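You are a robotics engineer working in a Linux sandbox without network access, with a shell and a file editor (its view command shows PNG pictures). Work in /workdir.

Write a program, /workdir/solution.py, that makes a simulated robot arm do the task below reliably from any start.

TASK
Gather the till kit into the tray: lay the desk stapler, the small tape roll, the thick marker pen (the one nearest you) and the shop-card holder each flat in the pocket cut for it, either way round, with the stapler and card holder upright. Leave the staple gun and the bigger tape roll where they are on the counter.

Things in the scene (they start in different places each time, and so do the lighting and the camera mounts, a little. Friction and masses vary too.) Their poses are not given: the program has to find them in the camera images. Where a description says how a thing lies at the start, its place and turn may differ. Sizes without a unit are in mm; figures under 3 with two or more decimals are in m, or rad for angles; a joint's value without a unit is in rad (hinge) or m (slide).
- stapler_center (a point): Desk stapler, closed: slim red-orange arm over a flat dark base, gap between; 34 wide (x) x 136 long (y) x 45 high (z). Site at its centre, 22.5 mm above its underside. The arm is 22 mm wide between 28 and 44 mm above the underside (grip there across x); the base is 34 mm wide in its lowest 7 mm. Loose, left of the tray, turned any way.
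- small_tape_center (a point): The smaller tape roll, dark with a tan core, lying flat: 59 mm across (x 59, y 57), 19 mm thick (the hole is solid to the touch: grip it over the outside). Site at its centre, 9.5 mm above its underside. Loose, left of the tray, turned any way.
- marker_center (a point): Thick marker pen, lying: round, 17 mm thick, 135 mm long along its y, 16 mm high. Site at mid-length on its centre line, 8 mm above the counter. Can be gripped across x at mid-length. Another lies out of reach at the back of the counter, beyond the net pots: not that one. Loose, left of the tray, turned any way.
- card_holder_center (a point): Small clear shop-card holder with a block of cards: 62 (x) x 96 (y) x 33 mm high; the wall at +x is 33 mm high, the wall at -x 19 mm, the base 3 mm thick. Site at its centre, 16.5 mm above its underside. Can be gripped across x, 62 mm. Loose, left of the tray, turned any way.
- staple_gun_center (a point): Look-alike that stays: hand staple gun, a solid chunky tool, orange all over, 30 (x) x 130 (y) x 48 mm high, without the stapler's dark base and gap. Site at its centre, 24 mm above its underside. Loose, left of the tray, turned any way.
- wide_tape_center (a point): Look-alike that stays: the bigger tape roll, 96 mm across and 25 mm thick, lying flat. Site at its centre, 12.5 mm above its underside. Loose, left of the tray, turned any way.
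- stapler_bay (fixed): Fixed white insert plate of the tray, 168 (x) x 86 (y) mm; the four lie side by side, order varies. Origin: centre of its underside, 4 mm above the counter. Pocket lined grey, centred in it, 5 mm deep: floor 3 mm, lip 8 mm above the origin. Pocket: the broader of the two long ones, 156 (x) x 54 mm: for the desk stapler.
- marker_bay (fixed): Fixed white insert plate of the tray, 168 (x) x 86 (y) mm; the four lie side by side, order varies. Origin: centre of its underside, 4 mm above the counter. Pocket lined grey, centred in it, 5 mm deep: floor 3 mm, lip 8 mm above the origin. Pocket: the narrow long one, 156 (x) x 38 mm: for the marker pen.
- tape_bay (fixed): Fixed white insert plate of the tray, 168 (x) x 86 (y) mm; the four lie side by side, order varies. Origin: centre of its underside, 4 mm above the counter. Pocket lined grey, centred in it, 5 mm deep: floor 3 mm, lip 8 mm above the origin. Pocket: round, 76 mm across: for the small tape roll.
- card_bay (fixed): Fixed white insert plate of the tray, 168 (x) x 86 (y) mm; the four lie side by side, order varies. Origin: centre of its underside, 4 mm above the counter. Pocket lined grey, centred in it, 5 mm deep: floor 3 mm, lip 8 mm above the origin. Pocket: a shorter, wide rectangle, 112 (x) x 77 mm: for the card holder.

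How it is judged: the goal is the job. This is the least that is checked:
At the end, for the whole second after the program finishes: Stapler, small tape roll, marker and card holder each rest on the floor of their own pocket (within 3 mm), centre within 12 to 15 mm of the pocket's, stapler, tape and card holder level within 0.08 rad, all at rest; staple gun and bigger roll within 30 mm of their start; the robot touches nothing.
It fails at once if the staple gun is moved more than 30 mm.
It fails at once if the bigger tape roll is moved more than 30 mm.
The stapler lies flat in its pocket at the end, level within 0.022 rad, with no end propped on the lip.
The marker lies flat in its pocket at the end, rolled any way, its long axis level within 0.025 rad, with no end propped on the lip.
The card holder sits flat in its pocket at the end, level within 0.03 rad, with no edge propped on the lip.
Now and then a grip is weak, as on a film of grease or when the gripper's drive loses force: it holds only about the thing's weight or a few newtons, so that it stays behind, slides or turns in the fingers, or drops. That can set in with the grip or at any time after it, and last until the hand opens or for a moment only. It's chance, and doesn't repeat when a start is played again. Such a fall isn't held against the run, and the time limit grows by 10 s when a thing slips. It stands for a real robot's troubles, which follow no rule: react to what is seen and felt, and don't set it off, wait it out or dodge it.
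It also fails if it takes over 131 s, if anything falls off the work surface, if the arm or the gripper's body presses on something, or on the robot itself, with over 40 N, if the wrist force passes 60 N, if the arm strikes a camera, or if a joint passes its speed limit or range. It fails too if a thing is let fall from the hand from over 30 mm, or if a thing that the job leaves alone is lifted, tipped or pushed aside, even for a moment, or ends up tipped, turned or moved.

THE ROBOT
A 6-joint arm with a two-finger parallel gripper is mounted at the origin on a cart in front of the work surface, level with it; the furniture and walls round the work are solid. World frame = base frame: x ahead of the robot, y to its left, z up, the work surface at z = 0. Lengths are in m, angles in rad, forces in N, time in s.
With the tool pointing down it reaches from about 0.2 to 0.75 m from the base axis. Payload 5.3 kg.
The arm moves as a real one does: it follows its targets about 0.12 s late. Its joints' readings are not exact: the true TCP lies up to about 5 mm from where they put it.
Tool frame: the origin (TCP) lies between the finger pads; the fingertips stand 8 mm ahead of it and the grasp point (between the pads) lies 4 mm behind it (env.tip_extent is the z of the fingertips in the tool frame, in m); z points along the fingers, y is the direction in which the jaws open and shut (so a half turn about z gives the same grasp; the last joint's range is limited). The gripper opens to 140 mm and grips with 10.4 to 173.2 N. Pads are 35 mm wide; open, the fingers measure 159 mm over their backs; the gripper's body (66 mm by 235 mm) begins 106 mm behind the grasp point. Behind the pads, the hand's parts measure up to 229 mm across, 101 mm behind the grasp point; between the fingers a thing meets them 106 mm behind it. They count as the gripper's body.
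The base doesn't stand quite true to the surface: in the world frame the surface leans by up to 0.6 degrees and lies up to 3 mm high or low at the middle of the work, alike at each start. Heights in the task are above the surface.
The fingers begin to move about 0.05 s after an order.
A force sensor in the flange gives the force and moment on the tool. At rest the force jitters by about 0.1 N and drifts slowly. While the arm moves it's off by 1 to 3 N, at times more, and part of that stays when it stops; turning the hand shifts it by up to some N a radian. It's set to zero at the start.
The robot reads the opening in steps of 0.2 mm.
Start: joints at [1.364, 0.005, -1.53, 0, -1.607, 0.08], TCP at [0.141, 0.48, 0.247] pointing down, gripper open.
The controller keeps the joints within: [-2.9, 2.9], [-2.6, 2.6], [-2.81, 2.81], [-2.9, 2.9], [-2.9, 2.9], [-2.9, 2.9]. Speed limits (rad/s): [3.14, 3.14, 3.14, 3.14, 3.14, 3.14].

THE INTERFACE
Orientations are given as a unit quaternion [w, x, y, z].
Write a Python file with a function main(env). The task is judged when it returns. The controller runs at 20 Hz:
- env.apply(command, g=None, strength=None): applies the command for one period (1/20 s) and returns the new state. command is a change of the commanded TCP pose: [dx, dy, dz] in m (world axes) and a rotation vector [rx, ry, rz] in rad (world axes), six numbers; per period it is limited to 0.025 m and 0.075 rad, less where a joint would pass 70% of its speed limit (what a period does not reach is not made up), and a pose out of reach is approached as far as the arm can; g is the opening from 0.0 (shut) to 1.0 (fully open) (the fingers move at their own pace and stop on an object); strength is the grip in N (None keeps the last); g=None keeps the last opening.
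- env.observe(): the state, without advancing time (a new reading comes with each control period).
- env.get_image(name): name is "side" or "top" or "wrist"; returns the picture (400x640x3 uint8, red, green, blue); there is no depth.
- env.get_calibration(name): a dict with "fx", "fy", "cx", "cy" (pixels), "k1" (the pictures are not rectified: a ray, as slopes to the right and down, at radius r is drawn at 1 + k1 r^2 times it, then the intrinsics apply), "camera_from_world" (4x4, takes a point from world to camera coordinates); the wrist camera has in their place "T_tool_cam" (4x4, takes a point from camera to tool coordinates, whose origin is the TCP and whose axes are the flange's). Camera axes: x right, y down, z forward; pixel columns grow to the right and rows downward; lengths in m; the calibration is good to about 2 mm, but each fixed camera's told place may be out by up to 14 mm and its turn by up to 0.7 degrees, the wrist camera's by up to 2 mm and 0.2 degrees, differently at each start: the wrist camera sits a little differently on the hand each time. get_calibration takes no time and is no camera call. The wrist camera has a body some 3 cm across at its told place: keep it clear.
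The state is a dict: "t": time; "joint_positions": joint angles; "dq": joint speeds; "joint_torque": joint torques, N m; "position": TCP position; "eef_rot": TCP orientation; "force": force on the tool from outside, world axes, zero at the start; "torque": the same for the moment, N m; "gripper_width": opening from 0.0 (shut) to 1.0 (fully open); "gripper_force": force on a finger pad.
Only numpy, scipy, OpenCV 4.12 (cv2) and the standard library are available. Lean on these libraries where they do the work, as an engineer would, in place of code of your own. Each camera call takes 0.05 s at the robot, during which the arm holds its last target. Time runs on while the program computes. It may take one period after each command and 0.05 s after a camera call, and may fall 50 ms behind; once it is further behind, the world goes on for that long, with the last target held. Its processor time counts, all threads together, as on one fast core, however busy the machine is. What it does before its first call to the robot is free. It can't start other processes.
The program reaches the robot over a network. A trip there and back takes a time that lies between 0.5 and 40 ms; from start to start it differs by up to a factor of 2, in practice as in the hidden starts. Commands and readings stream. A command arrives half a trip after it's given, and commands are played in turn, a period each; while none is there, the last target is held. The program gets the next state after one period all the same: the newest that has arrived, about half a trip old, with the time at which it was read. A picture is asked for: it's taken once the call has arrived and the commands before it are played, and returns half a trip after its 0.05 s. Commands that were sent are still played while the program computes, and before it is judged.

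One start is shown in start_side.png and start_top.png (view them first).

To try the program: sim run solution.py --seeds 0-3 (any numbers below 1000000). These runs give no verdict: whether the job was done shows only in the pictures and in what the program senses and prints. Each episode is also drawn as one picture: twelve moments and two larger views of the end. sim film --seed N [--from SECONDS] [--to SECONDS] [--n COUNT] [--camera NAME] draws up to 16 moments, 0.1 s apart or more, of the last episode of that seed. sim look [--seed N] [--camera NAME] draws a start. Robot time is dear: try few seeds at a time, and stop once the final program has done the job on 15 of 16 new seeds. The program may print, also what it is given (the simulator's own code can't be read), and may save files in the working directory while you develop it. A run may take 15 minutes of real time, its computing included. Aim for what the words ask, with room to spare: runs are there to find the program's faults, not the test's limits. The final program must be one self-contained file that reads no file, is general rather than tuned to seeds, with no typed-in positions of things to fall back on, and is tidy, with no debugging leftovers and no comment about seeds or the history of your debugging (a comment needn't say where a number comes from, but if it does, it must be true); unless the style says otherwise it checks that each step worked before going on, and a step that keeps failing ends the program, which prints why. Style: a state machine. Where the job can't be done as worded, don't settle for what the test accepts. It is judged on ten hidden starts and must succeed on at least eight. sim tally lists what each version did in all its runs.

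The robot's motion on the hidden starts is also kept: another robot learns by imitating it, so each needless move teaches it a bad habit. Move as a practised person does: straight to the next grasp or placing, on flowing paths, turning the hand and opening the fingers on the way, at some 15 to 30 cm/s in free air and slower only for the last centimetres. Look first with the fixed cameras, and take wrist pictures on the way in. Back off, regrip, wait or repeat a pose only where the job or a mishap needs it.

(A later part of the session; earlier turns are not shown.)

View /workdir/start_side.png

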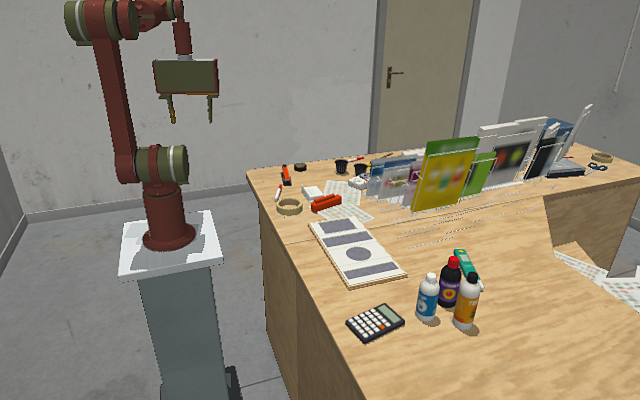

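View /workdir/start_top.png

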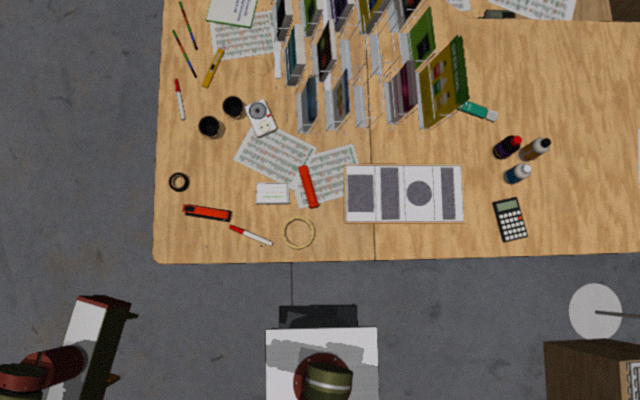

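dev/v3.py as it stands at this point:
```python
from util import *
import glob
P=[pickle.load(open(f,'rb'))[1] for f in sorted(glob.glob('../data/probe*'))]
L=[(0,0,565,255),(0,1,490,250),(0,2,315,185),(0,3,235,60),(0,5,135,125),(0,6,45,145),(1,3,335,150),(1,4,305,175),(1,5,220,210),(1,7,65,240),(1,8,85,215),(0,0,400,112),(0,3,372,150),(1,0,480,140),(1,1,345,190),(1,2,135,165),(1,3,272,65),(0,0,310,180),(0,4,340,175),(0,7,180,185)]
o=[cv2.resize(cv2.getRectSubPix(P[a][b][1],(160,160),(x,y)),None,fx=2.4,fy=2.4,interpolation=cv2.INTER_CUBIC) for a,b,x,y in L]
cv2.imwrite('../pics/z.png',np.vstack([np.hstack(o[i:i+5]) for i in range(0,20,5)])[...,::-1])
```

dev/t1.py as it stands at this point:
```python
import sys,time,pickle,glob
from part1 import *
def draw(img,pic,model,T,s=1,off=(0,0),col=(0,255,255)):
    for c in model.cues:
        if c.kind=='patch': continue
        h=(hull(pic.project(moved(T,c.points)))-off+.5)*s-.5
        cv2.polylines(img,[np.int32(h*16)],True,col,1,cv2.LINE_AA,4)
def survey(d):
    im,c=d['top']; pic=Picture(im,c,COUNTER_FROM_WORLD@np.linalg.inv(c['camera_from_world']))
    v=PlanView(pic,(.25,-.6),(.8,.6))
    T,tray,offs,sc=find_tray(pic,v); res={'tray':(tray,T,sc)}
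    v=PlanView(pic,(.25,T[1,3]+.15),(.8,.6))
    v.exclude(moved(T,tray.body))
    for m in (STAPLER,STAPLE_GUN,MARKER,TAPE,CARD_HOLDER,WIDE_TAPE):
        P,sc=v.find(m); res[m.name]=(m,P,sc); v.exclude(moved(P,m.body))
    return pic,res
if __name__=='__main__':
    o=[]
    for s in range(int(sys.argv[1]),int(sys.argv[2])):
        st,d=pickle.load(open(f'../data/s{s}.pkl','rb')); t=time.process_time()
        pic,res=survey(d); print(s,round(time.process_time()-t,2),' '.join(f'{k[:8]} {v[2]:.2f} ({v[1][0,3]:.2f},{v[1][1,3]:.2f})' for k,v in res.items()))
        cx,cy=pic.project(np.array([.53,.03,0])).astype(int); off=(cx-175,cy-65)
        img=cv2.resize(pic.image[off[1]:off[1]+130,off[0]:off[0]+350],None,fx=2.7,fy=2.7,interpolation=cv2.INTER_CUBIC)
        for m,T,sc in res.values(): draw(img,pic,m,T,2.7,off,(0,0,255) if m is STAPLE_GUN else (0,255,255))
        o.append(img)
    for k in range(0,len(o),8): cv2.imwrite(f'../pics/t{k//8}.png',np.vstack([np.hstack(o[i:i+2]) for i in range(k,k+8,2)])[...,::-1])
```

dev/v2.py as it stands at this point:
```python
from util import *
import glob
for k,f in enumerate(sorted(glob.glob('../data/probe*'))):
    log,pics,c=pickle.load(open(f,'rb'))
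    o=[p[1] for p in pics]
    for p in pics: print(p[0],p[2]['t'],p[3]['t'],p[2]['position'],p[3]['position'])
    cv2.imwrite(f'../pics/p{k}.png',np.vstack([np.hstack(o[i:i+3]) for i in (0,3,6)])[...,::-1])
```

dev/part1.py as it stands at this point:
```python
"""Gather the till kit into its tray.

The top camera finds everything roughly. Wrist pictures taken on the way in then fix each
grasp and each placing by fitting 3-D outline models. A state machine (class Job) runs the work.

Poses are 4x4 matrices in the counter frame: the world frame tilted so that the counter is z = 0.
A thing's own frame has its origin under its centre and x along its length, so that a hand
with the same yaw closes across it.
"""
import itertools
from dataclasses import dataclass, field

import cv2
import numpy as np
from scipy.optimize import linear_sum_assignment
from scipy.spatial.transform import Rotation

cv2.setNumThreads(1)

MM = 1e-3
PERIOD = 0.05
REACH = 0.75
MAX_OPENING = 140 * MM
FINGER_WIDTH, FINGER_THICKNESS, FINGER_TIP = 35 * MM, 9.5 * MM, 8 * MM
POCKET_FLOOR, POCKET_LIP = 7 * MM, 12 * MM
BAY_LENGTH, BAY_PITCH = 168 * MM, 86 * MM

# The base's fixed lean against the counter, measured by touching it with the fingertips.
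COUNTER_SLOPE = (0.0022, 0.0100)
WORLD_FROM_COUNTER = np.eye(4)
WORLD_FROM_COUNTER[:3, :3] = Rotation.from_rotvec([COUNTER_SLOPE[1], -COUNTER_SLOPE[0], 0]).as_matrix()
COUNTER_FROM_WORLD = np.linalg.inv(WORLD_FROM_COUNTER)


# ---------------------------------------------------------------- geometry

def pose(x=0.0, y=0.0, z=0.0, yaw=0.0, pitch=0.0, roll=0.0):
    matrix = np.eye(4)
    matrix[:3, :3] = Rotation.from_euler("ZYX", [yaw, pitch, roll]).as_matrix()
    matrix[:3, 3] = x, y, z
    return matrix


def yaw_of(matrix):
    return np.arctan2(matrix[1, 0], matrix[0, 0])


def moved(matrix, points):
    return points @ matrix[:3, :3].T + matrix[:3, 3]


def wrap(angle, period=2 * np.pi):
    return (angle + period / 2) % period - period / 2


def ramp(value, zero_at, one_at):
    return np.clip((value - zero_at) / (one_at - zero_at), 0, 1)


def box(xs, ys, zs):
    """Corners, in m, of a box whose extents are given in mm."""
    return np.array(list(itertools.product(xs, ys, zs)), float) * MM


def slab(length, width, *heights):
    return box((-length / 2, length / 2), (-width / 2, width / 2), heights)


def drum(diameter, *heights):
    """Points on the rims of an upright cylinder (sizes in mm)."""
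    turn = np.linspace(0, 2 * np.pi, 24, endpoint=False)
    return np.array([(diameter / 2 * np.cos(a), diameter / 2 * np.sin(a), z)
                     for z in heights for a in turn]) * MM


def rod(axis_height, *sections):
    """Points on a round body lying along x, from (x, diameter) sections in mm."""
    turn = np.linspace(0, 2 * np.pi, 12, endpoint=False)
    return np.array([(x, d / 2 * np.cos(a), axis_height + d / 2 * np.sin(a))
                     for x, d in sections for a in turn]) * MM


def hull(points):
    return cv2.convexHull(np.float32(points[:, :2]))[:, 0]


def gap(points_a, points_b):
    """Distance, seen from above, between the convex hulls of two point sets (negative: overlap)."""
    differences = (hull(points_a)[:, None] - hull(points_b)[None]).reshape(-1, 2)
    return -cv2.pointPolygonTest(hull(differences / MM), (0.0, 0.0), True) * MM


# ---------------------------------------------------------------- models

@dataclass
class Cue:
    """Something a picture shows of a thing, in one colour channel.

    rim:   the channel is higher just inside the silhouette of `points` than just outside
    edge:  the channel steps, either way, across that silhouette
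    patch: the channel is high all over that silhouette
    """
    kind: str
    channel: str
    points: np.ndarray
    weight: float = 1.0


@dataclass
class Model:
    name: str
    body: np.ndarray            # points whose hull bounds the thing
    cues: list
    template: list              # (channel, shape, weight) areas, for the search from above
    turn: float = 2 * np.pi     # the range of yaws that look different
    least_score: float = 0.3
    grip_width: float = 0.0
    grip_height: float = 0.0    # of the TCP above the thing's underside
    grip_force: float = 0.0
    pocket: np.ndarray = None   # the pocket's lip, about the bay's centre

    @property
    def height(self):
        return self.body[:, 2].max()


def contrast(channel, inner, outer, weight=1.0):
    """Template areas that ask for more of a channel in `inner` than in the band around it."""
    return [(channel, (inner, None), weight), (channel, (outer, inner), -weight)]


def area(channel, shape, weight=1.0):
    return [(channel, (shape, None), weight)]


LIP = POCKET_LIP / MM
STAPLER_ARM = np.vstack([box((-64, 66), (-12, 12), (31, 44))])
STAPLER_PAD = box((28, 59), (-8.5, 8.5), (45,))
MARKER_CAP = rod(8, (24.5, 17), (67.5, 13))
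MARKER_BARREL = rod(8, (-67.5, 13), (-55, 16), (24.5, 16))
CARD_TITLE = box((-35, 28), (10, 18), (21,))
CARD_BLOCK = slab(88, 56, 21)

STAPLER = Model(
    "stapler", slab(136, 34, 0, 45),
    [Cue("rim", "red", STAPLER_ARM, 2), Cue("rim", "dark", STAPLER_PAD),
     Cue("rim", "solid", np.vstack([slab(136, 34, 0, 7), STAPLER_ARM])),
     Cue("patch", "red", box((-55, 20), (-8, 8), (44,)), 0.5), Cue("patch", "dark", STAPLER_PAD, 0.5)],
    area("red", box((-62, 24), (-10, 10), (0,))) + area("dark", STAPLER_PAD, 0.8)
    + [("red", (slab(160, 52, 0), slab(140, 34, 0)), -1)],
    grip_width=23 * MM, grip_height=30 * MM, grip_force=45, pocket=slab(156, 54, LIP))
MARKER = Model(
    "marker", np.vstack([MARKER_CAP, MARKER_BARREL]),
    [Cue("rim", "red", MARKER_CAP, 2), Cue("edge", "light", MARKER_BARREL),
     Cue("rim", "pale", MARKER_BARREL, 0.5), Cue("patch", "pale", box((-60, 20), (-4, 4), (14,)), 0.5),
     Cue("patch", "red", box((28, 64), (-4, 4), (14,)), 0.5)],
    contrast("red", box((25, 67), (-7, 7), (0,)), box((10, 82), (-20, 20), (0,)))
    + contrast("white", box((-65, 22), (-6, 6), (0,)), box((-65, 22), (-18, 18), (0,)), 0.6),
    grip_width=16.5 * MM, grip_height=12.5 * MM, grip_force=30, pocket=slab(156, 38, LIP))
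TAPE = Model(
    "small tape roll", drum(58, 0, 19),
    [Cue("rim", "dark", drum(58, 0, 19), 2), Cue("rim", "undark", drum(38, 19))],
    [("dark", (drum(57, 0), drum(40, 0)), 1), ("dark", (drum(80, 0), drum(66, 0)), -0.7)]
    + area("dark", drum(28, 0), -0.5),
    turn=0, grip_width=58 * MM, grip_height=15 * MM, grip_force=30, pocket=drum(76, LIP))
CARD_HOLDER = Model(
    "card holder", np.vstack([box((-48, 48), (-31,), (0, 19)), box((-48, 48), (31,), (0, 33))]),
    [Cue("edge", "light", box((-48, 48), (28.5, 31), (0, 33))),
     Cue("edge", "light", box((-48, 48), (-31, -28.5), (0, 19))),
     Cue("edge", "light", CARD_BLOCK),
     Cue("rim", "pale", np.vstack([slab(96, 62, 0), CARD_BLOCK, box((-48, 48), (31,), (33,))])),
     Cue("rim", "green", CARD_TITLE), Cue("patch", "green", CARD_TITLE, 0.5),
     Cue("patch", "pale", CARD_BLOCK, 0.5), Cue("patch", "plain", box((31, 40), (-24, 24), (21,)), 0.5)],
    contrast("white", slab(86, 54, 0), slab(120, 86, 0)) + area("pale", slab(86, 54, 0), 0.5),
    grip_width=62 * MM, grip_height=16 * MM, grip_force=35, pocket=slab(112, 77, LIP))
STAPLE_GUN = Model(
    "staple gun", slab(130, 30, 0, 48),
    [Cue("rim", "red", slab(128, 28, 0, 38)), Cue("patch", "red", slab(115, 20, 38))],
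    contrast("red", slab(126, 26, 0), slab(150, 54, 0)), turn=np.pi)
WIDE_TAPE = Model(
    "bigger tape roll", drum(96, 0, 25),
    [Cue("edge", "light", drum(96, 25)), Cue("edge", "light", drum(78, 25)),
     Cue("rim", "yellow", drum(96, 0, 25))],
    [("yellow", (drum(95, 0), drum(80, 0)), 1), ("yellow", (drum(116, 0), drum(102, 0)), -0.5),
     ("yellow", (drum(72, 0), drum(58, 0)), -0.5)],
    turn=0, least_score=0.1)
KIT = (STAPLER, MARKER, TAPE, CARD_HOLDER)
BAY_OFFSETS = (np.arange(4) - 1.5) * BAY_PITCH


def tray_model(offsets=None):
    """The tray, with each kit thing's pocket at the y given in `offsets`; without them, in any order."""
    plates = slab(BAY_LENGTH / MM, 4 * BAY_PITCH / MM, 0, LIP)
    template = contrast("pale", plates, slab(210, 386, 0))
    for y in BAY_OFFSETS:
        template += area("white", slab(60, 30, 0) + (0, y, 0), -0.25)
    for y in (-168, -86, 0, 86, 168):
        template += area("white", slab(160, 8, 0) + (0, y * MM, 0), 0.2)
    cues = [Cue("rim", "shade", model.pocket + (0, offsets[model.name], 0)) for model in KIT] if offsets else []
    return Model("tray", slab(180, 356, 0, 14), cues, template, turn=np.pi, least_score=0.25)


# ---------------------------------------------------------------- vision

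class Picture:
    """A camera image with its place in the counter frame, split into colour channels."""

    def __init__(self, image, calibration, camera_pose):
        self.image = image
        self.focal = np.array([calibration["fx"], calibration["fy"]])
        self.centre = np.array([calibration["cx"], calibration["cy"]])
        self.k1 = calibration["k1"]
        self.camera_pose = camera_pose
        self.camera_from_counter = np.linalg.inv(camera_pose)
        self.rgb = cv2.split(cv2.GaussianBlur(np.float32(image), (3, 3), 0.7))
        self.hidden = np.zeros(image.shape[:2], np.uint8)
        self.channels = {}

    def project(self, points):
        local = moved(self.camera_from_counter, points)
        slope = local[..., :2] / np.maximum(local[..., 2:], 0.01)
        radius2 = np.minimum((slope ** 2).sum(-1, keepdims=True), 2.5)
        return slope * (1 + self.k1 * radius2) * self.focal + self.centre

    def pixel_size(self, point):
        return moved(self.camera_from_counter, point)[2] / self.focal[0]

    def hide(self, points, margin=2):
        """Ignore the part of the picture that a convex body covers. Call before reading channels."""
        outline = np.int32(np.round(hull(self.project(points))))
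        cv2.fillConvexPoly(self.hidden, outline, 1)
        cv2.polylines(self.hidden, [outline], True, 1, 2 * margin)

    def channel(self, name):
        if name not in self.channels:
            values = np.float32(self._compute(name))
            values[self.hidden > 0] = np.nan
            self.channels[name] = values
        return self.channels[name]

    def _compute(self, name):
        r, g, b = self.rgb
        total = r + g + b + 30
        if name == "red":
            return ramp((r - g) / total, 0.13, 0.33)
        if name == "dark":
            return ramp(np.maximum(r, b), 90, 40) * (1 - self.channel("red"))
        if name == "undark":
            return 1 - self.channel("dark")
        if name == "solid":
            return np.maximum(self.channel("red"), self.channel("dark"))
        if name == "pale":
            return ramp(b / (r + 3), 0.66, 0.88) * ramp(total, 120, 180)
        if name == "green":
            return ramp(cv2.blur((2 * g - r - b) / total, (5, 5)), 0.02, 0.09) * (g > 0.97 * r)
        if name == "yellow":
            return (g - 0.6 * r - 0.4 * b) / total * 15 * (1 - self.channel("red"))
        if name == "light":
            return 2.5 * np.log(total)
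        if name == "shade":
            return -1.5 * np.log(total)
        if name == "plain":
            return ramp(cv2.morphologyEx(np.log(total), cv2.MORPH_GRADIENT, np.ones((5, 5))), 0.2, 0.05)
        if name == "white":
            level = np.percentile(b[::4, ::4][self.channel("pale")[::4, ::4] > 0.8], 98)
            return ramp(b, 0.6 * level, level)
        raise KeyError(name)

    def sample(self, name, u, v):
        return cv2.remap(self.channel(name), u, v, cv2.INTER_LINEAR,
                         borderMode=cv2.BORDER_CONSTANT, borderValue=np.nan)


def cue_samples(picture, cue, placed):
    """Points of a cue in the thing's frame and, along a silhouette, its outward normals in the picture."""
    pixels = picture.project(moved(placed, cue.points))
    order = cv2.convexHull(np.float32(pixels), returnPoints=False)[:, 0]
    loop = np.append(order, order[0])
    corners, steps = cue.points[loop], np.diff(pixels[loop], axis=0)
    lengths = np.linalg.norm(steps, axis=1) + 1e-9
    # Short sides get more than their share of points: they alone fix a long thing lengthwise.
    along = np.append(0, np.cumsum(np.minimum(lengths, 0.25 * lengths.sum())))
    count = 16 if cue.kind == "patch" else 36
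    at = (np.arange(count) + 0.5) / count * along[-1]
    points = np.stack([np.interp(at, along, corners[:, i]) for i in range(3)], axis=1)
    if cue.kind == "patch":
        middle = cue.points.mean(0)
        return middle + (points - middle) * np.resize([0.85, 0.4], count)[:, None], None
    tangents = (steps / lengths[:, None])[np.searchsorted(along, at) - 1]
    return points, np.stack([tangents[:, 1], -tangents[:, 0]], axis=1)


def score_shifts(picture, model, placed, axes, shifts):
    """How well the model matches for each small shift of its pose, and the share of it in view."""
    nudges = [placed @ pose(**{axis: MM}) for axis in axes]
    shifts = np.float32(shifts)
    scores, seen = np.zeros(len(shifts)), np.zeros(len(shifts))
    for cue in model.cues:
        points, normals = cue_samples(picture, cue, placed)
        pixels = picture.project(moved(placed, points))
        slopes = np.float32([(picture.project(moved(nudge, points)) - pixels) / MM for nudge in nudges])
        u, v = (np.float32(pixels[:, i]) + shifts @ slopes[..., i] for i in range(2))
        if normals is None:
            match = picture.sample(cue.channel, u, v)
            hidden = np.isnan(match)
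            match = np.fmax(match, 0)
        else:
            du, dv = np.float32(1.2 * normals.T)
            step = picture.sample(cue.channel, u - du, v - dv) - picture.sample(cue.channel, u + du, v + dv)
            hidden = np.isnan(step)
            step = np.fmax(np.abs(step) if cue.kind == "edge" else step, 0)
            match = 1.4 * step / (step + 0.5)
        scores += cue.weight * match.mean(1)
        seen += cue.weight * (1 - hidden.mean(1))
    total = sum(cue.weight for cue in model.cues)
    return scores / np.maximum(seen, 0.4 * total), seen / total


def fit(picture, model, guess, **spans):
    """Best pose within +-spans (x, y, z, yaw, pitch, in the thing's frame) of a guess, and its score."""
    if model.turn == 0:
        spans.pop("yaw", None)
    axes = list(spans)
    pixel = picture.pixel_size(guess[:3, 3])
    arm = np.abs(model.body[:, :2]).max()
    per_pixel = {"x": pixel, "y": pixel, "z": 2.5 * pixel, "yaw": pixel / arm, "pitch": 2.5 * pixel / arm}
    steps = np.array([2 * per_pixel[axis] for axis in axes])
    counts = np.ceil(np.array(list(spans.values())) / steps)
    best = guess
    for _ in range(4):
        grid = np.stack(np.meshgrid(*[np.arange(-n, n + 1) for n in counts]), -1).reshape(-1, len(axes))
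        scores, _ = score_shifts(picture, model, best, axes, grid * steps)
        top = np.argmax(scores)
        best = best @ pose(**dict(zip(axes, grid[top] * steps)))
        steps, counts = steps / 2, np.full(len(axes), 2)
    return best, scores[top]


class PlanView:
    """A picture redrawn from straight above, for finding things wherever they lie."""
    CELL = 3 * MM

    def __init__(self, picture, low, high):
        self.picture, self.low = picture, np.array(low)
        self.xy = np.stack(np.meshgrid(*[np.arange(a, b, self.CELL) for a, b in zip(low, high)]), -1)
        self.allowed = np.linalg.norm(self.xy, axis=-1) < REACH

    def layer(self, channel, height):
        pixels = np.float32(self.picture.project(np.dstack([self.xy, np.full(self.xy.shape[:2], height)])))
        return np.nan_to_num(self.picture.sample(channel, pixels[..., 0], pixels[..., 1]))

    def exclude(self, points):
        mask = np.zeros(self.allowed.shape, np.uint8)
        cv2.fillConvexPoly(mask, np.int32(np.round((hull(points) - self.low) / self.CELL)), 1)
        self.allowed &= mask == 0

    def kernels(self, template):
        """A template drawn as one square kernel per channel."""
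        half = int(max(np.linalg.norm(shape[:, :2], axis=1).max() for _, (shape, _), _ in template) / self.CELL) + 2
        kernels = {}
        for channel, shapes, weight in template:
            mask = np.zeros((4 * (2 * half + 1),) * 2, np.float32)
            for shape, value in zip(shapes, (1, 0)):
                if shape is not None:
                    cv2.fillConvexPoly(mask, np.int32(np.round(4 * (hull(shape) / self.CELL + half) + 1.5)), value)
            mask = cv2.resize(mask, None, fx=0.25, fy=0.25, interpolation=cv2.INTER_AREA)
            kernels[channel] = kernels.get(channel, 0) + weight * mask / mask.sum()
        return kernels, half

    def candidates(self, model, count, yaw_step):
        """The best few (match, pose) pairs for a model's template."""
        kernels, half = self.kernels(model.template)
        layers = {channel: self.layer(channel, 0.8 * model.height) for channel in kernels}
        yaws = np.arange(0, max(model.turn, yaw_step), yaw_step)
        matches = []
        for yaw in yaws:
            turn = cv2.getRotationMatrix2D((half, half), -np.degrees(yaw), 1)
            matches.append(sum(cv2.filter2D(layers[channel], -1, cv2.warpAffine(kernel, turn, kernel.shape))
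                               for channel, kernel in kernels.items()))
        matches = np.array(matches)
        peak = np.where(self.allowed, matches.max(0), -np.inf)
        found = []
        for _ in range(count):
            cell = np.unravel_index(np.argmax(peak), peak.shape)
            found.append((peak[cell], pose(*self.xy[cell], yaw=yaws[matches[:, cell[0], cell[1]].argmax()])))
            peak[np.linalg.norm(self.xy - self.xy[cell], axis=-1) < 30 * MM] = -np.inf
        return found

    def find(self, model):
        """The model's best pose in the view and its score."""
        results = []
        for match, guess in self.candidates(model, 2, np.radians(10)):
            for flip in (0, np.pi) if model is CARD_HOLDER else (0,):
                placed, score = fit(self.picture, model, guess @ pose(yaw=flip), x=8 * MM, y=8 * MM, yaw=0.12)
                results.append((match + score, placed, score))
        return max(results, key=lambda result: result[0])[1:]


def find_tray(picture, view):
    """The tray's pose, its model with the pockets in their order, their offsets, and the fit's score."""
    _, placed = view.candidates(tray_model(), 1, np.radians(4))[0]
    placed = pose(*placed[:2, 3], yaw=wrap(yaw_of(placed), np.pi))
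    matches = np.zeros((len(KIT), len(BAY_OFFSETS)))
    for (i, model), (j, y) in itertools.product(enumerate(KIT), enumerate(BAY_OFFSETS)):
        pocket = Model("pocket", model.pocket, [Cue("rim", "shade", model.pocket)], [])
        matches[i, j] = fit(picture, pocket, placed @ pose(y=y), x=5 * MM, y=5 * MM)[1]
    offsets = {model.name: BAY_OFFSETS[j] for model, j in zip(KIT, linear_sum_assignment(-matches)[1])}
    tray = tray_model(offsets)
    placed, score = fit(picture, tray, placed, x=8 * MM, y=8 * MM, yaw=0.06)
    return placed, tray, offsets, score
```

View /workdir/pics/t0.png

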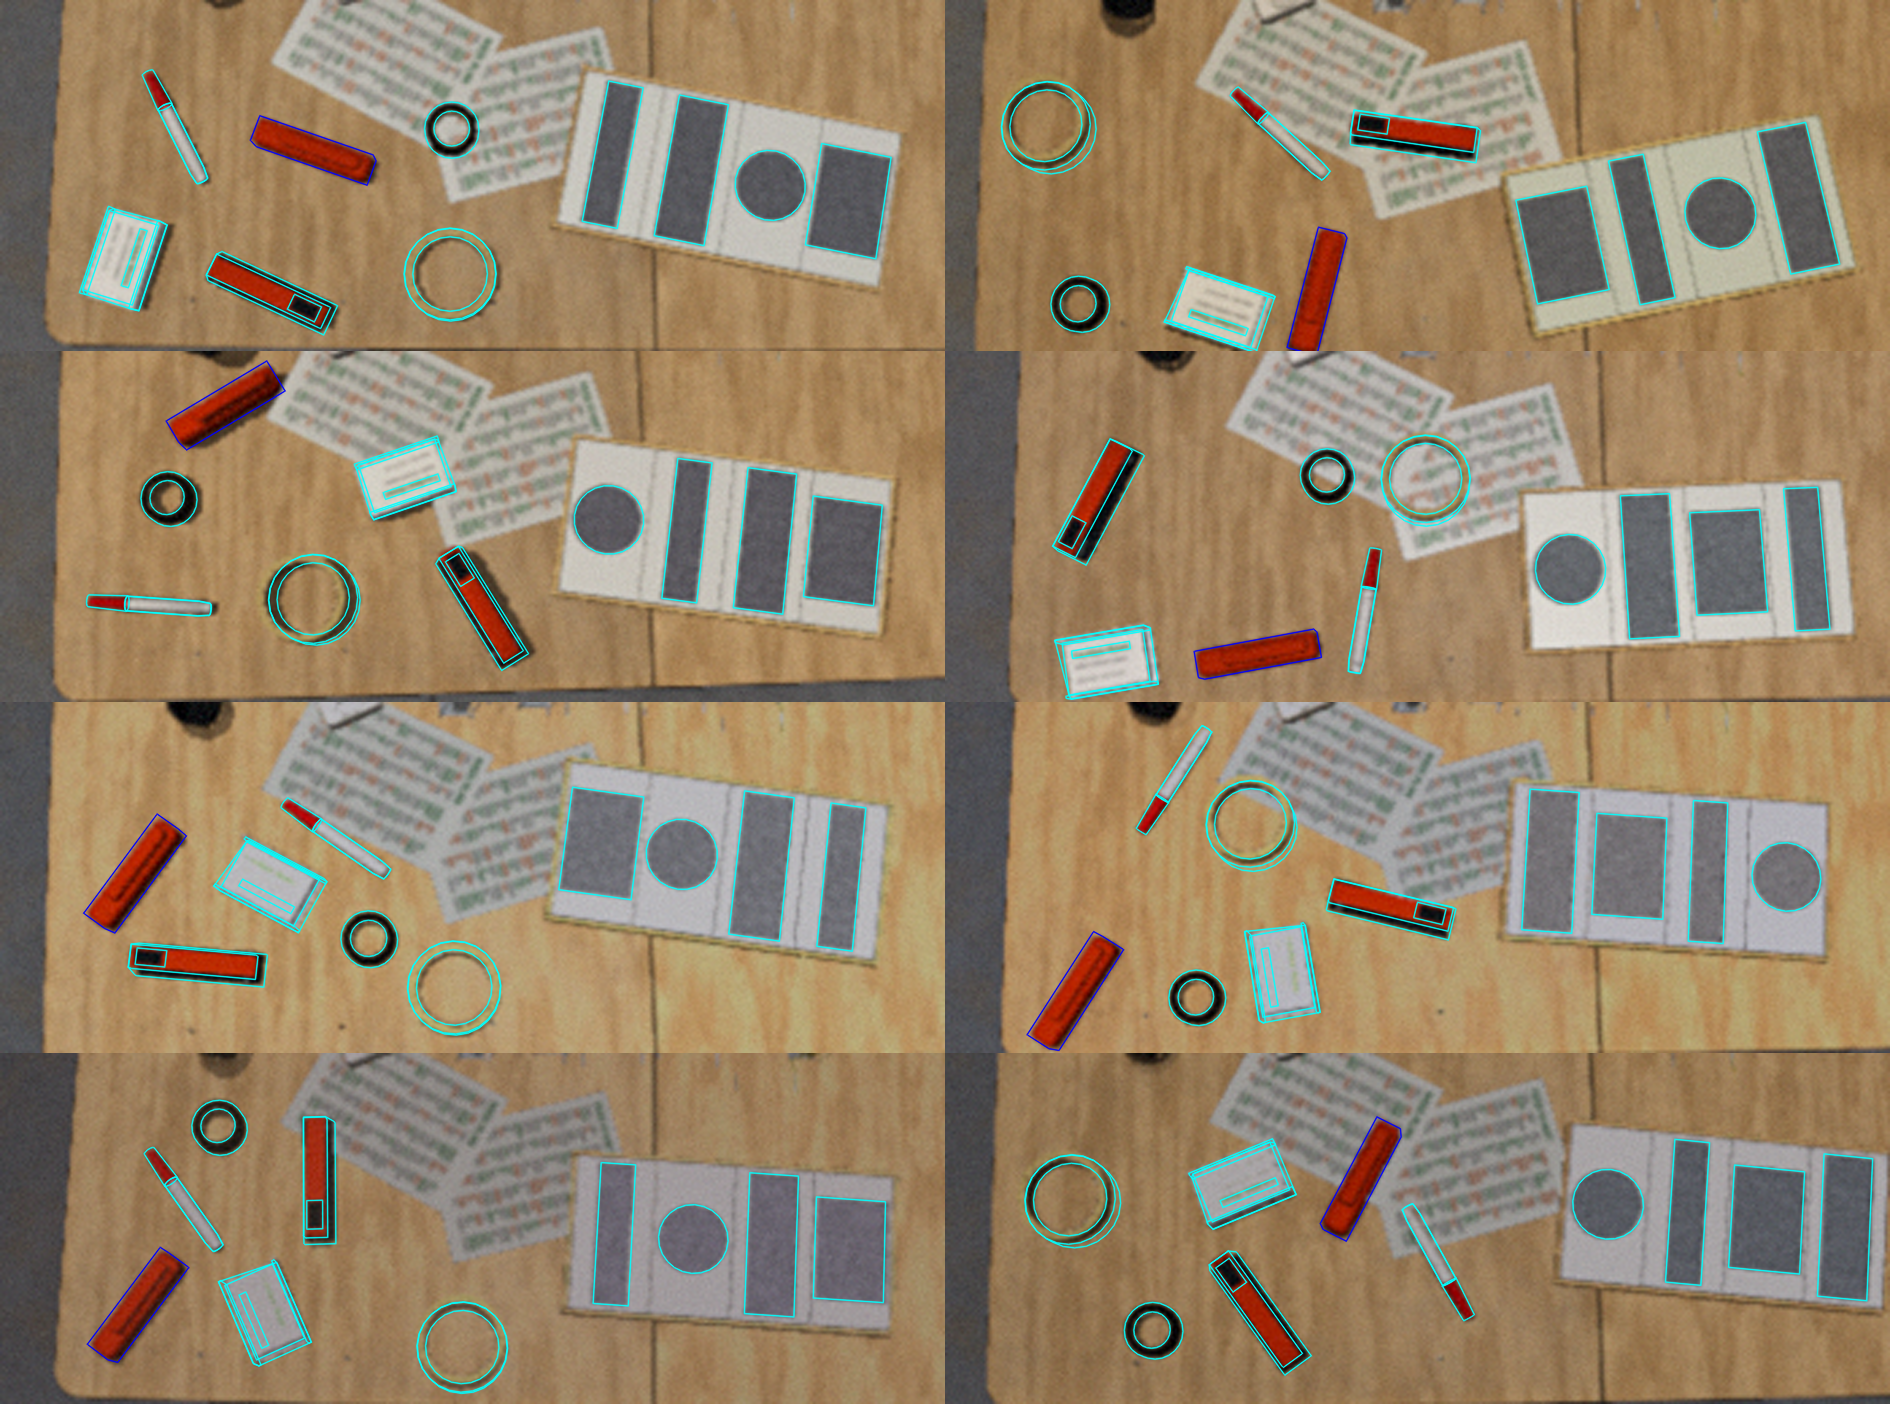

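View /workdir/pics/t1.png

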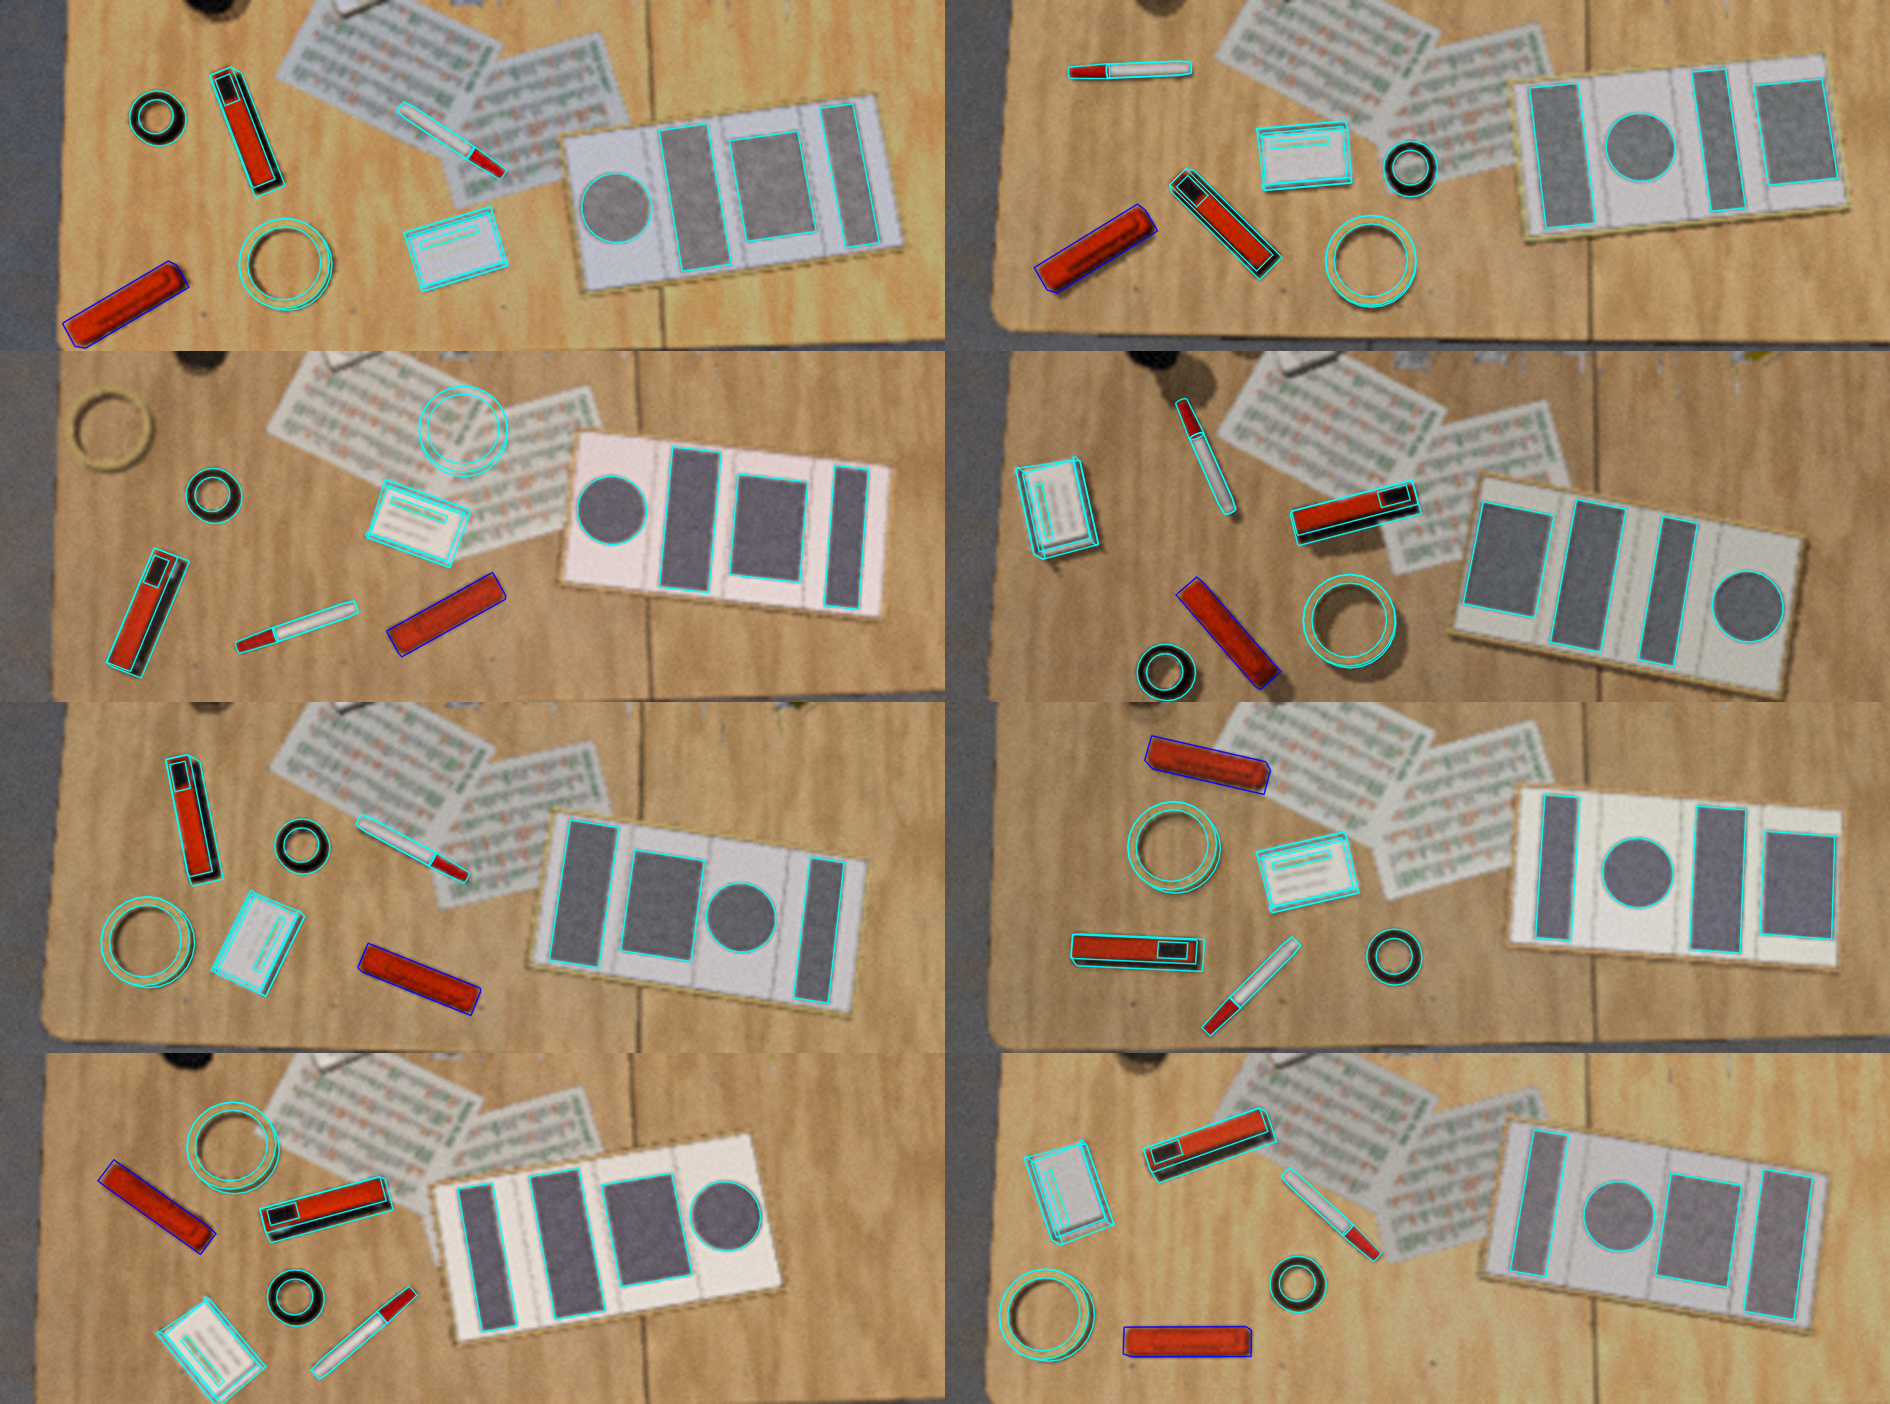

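```bash
cd /workdir/dev; sed -i 's/^REACH = 0.75/REACH = 0.80/' part1.py; cat > t2.py <<'E'
from t1 import *
from scipy.spatial.transform import Slerp
def tool(s):
    T=np.eye(4); T[:3,:3]=Rotation.from_quat(s['eef_rot'],scalar_first=True).as_matrix(); T[:3,3]=s['position']; return COUNTER_FROM_WORLD@T
def mix(a,b,w):
    return dict(position=a['position']*(1-w)+b['position']*w,eef_rot=a['eef_rot']*(1-w)+b['eef_rot']*w*np.sign(a['eef_rot']@b['eef_rot']))
def wpic(im,c,s,g):
    T=tool(s); pic=Picture(im,c,T@c['T_tool_cam']); h=g*70
    for sg in(-1,1): pic.hide(moved(T,box((-17.5,17.5),(sg*h,sg*(h+9.5)),(8,-105)))); pic.hide(moved(T,box((-17,17),(sg*h,sg*117),(-105,-120))))
    pic.hide(moved(T,box((-33,33),(-118,118),(-110,-150))))
    return pic
if __name__=='__main__':
 for k,(f,s) in enumerate(zip(sorted(glob.glob('../data/probe*')),(2,8))):
    log,pics,c=pickle.load(open(f,'rb')); _,res=survey(pickle.load(open(f'../data/s{s}.pkl','rb'))[1]); o=[]
    rows={n:[] for n in res}
    for i,(tag,im,a,b) in enumerate(pics):
        pic=wpic(im,c,b,.6); img=im.copy(); img[pic.hidden>0]//=2; img[pic.hidden>0,2]+=80
        for n,(m,T,sc) in res.items():
            if score_shifts(pic,m,T,['x'],[[0]])[1][0]<(.3 if n=='tray' else .6): continue
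            if tag=='mov' and n=='tray':
                for w in (0,.25,.5,.75,1):
                    P,sc=fit(wpic(im,c,mix(a,b,w),.6),m,T,x=.03,y=.04,yaw=.08); rows[n].append(f'   mov{i} w{w} dt{b["t"]-a["t"]:.3f} {(P[:2,3]*1000).round(1)} {np.degrees(yaw_of(P)):.1f} {sc:.2f}')
            t=time.process_time()
            r=[fit(pic,m,T@pose(yaw=fl),x=.03,y=.03,yaw=.1) for fl in ((0,np.pi) if m is CARD_HOLDER else (0,))]
            P,sc=max(r,key=lambda x:x[1]); t=time.process_time()-t
            if tag=='still': rows[n].append(f'  {i} {(P[:2,3]*1000).round(1)} {np.degrees(yaw_of(P)):.1f} {[round(float(x[1]),2) for x in r]} {t*1000:.0f}ms')
            draw(img,pic,m,P)
        o.append(img)
    for n in rows: print(n,(res[n][1][:2,3]*1000).round(1),round(np.degrees(yaw_of(res[n][1])),1)); print('\n'.join(rows[n]))
    cv2.imwrite(f'../pics/p{k}.png',np.vstack([np.hstack(o[i:i+3]) for i in (0,3,6)])[...,::-1])
E
python3 t2.py
```

View /workdir/pics/p0.png

```text
tray [ 512.5 -243.3] -9.4
  2 [ 499.6 -247.5] -9.8 [0.7] 115ms
   mov4 w0 dt0.100 [ 497.2 -241.2] -9.7 0.61
   mov4 w0.25 dt0.100 [ 499.6 -244.9] -9.5 0.61
   mov4 w0.5 dt0.100 [ 502.3 -248.5] -9.1 0.61
   mov4 w0.75 dt0.100 [ 504.8 -252.3] -8.8 0.61
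   mov4 w1 dt0.100 [ 507.2 -255.8] -8.4 0.60
   mov5 w0 dt0.092 [ 495.8 -238.6] -10.6 0.57
   mov5 w0.25 dt0.092 [ 498.7 -244.4] -10.1 0.57
   mov5 w0.5 dt0.092 [ 501.6 -250.1] -9.6 0.56
   mov5 w0.75 dt0.092 [ 504.6 -255.7] -9.2 0.56
   mov5 w1 dt0.092 [ 507.8 -261.5] -8.7 0.56
   mov6 w0 dt0.100 [ 497.3 -239.9] -10.3 0.60
   mov6 w0.25 dt0.100 [ 499.1 -245.3] -10.0 0.60
   mov6 w0.5 dt0.100 [ 501.  -250.7] -9.5 0.60
   mov6 w0.75 dt0.100 [ 503.  -255.9] -9.1 0.60
   mov6 w1 dt0.100 [ 504.9 -261.3] -8.7 0.60
  7 [ 500.4 -249.4] -9.7 [0.69] 142ms
  8 [ 500.4 -249.5] -9.8 [0.72] 80ms
stapler [441.5  25.5] 30.0
  3 [433.4  23.7] 29.3 [0.68] 29ms
  7 [432.4  22.4] 29.2 [0.55] 64ms
  8 [434.9  16.8] 35.0 [0.52] 48ms
staple gun [673.9 302. ] 120.0
  0 [664.3 290.4] 120.9 [0.72] 39ms
  1 [660.8 294.1] 119.5 [0.83] 8ms
  2 [657.4 294.2] 119.8 [0.7] 32ms
marker [455.8 389. ] 84.4
  0 [446.1 377.8] 86.0 [0.83] 66ms
  2 [445.8 378.5] 86.2 [0.74] 61ms
  3 [446.9 395.8] 86.7 [0.73] 14ms
small tape roll [572.5 367.2] 0.0
  0 [561.4 360. ] 0.0 [0.68] 15ms
  1 [561.6 360.3] 0.0 [0.71] 3ms
  2 [561.9 360.5] 0.0 [0.77] 15ms
  3 [562.1 362.2] 0.0 [0.64] 3ms
card holder [587.8 105.5] 107.3
  0 [575.6  98.3] 109.1 [0.48, 0.41] 176ms
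  1 [574.2  99. ] 109.1 [0.61, 0.39] 42ms
  2 [574.1 100. ] 110.3 [0.51, 0.35] 189ms
  3 [573.8 100.3] 108.8 [0.48, 0.44] 64ms
  8 [574.4  97.5] 108.1 [0.55, 0.49] 95ms
bigger tape roll [455.5 206.2] 0.0
  0 [445.7 213.6] 0.0 [0.46] 13ms
  3 [446.3 214.9] 0.0 [0.56] 4ms
tray [ 505.7 -251.2] 6.3
  2 [ 505.5 -243.9] 6.2 [0.63] 100ms
   mov4 w0 dt0.092 [ 502.1 -237.9] 5.6 0.61
   mov4 w0.25 dt0.092 [ 504.3 -241.2] 5.9 0.61
   mov4 w0.5 dt0.092 [ 506.6 -244.4] 6.2 0.61
   mov4 w0.75 dt0.092 [ 508.9 -248. ] 6.4 0.61
   mov4 w1 dt0.092 [ 511.2 -251.3] 6.8 0.60
   mov5 w0 dt0.100 [ 501.6 -235.8] 5.3 0.51
   mov5 w0.25 dt0.100 [ 504.6 -241.9] 5.9 0.51
   mov5 w0.5 dt0.100 [ 507.9 -248.1] 6.4 0.51
   mov5 w0.75 dt0.100 [ 511.  -254.3] 7.0 0.50
   mov5 w1 dt0.100 [ 514.1 -260.3] 7.5 0.50
   mov6 w0 dt0.100 [ 503.1 -238. ] 5.6 0.48
   mov6 w0.25 dt0.100 [ 505.  -243.1] 6.0 0.48
   mov6 w0.5 dt0.100 [ 507.  -248.5] 6.3 0.48
   mov6 w0.75 dt0.100 [ 509.1 -253.9] 6.8 0.47
   mov6 w1 dt0.100 [ 511.1 -259.4] 7.2 0.47
  7 [ 506.1 -244.5] 6.2 [0.5] 133ms
  8 [ 506.  -245.1] 6.1 [0.53] 55ms
stapler [586.  276.5] 20.6
  0 [588.5 280.3] 20.2 [0.51] 20ms
  1 [589.2 283.1] 20.6 [0.65] 18ms
  2 [590.  279.8] 24.8 [0.53] 65ms
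  3 [593.3 282.5] 25.8 [0.53] 81ms
staple gun [401.1 403.8] 119.4
  0 [406.6 407.8] 119.6 [0.7] 6ms
marker [571.3  53.1] -125.6
  0 [565.   49.2] -126.9 [0.66] 14ms
  1 [562.4  47.6] -126.4 [0.6] 14ms
  2 [572.2  59.1] -126.3 [0.68] 60ms
  3 [572.8  59. ] -126.2 [0.69] 96ms
  7 [572.9  59.6] -126.3 [0.68] 67ms
  8 [573.5  59. ] -126.7 [0.69] 14ms
small tape roll [605.5 375. ] 0.0
  0 [607.7 380.3] 0.0 [0.45] 3ms
  1 [606.  380.7] 0.0 [0.74] 3ms
  2 [607.1 381.5] 0.0 [0.62] 14ms
card holder [451.1  51.2] -74.8
  3 [450.6  57. ] -75.4 [0.56, 0.48] 204ms
  7 [449.4  56.1] -72.3 [0.54, 0.45] 189ms
  8 [449.9  55.5] -75.2 [0.5, 0.49] 33ms
bigger tape roll [440.5 234.1] 0.0
  3 [441.  239.7] 0.0 [0.55] 16ms
```

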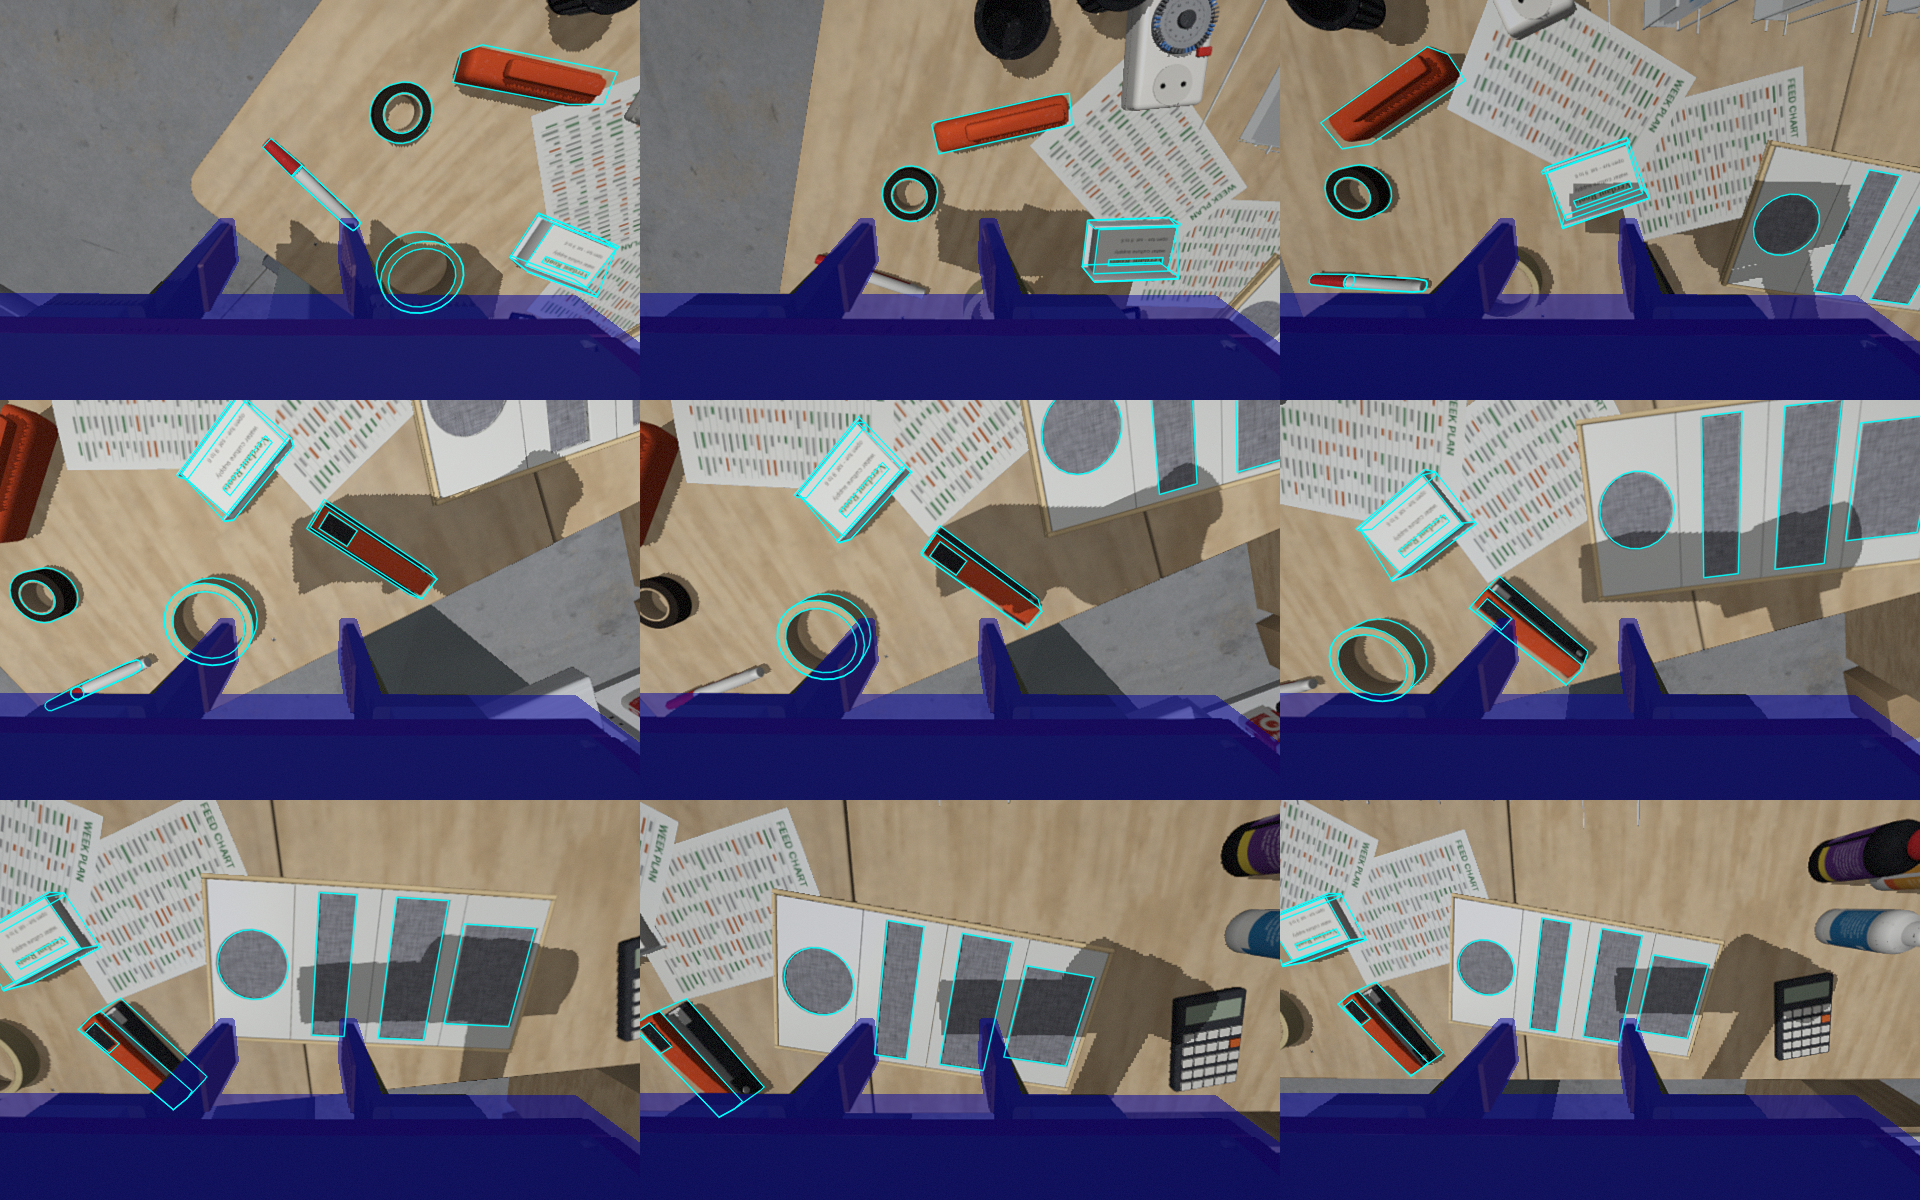

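```bash
cd /workdir/dev; python3 - <<'E'
s=open('part1.py').read()
s=s.replace("""        scores += cue.weight * match.mean(1)
        seen += cue.weight * (1 - hidden.mean(1))
    total = sum(cue.weight for cue in model.cues)
    return scores / np.maximum(seen, 0.4 * total), seen / total
""","""        scores += cue.weight * match.mean(1)
        seen += cue.weight * (1 - hidden.mean(1))
        picture.between_steps()
    total = sum(cue.weight for cue in model.cues)
    return scores / total, seen / total
""")
s=s.replace("""        scores, _ = score_shifts(picture, model, best, axes, grid * steps)
        top = np.argmax(scores)
""","""        scores, seen = score_shifts(picture, model, best, axes, grid * steps)
        top = np.argmax(scores - HIDDEN_CREDIT * seen)
""").replace("return best, scores[top]","return best, scores[top] / max(seen[top], 0.3)")
s=s.replace("def score_shifts","HIDDEN_CREDIT = 0.35\n\n\ndef score_shifts").replace("        self.channels = {}\n","        self.channels = {}\n        self.between_steps = lambda: None\n")
open('part1.py','w').write(s)
E
cat > t3.py <<'E'
from t2 import *
from scipy.optimize import minimize
D=[pickle.load(open(f,'rb')) for f in sorted(glob.glob('../data/probe*'))]
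PIC=[[wpic(im,c,mix(a,b,.41),.6) for _,im,a,b in pics] for _,pics,c in D]
def run(make,p0,inst):
    def sc(p,ps):
        m=make(p); return sum(score_shifts(PIC[k][i],m,pose(q[0]*MM,q[1]*MM,0,np.radians(q[2])),['x'],[[0]])[0][0] for (k,vs,_),q in zip(inst,ps) for i in vs)
    x=np.r_[p0,np.ravel([q for *_,q in inst])].astype(float); n=len(p0); f=lambda x:sc(x[:n],x[n:].reshape(-1,3)); b=f(x); print(b)
    for st in (3,1.5,1.5,.7,.7,.35):
        for j in range(len(x)):
            for d in(-st,st):
                while True:
                    y=x.copy(); y[j]+=d; v=f(y)
                    if v>b+1e-3: x,b=y,v
                    else: break
    print(b,x[:n].round(1),x[n:].round(1))
def st(p):
    xr,xf,w,zr,zm,zf,br,bf,p0,p1,pw,pz,bw,b0,b1=p
    arm=np.vstack([box((xr,),(-w,w),(br,zr)),box((20,),(-w,w),(zm,)),box((xf,),(-w,w),(bf,zf))])
    return Model('s',arm,[Cue('rim','red',arm,2),Cue('rim','dark',box((p0,p1),(-pw,pw),(pz,))),Cue('rim','solid',np.vstack([arm,box((b0,b1),(-bw,bw),(0,7))]))],[])
run(st,[-64,66,12,36,44,44,22,31,28,59,8.5,45,17,-68,68],[(0,[3,4,5,6,7,8],(433.4,23.7,29.3)),(1,[0,1,2,3,4],(589,282.5,20.6))])
def cd(p):
    bl,bw,bz,t0,t1,u0,u1,wl,wo,wi,h1,h2=p
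    return Model('c',slab(96,62,0),[Cue('edge','light',box((-wl,wl),(wi,wo),(0,h1))),Cue('edge','light',box((-wl,wl),(-wi,-wo),(0,h2))),Cue('edge','light',slab(bl,bw,bz)),Cue('rim','green',box((t0,t1),(u0,u1),(bz,)))],[])
run(cd,[88,56,21,-35,28,10,18,48,31,28.5,33,19],[(0,[0,1,2,3,4,5,6,8],(574.2,99.3,109.1)),(1,[3,4,5,6,7,8],(450.4,56.5,-75.3))])
def mk(p):
    a,b,c,d1,d2,d3,d4=p
    return Model('m',slab(1,1,0),[Cue('rim','red',rod(8,(b,d1),(c,d2))),Cue('edge','light',rod(8,(a,d4),(-55,d3),(b,d3)))],[])
run(mk,[-67.5,24.5,67.5,17,13,16,13],[(0,[0,2],(446,378,86)),(1,[2,3,4,5,6,7,8],(572.8,59,-126.3))])
run(lambda p:Model('t',slab(1,1,0),[Cue('rim','dark',drum(p[0],0,19)),Cue('rim','undark',drum(p[1],p[2]))],[]),[58,38,19],[(0,[0,1,2,3],(561.6,360.3,0)),(1,[0,1,2],(607,380.7,0))])
E
time python3 t3.py
```

```text
3.3501858534291387
7.002770148217678 [-65.1  64.5   9.4  36.1  45.2  44.   30.7  31.7  29.5  57.5   7.   44.2
  15.5 -66.8  64.2] [434.2  22.2  29.8 589.7 283.2  20.6]
6.124477706849575
7.744465179741383 [ 87.3  55.6  21.4 -33.8  25.4   9.6  14.3  47.6  31.   31.2  32.2  18.9] [574.2  99.3 108.8 451.1  55.1 -74.5]
5.607447922229767
6.502566523849964 [-67.5  23.4  68.   14.4  10.7  16.    7.8] [ 446.4  378.2   86.4  572.8   59.  -126.3]
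4.4161339700222015
6.22573447227478 [55.4 40.2 19.8] [562.  360.6   0.  606.3 380.7  -3. ]

real	0m4.704s
user	0m5.110s
sys	0m0.115s
```

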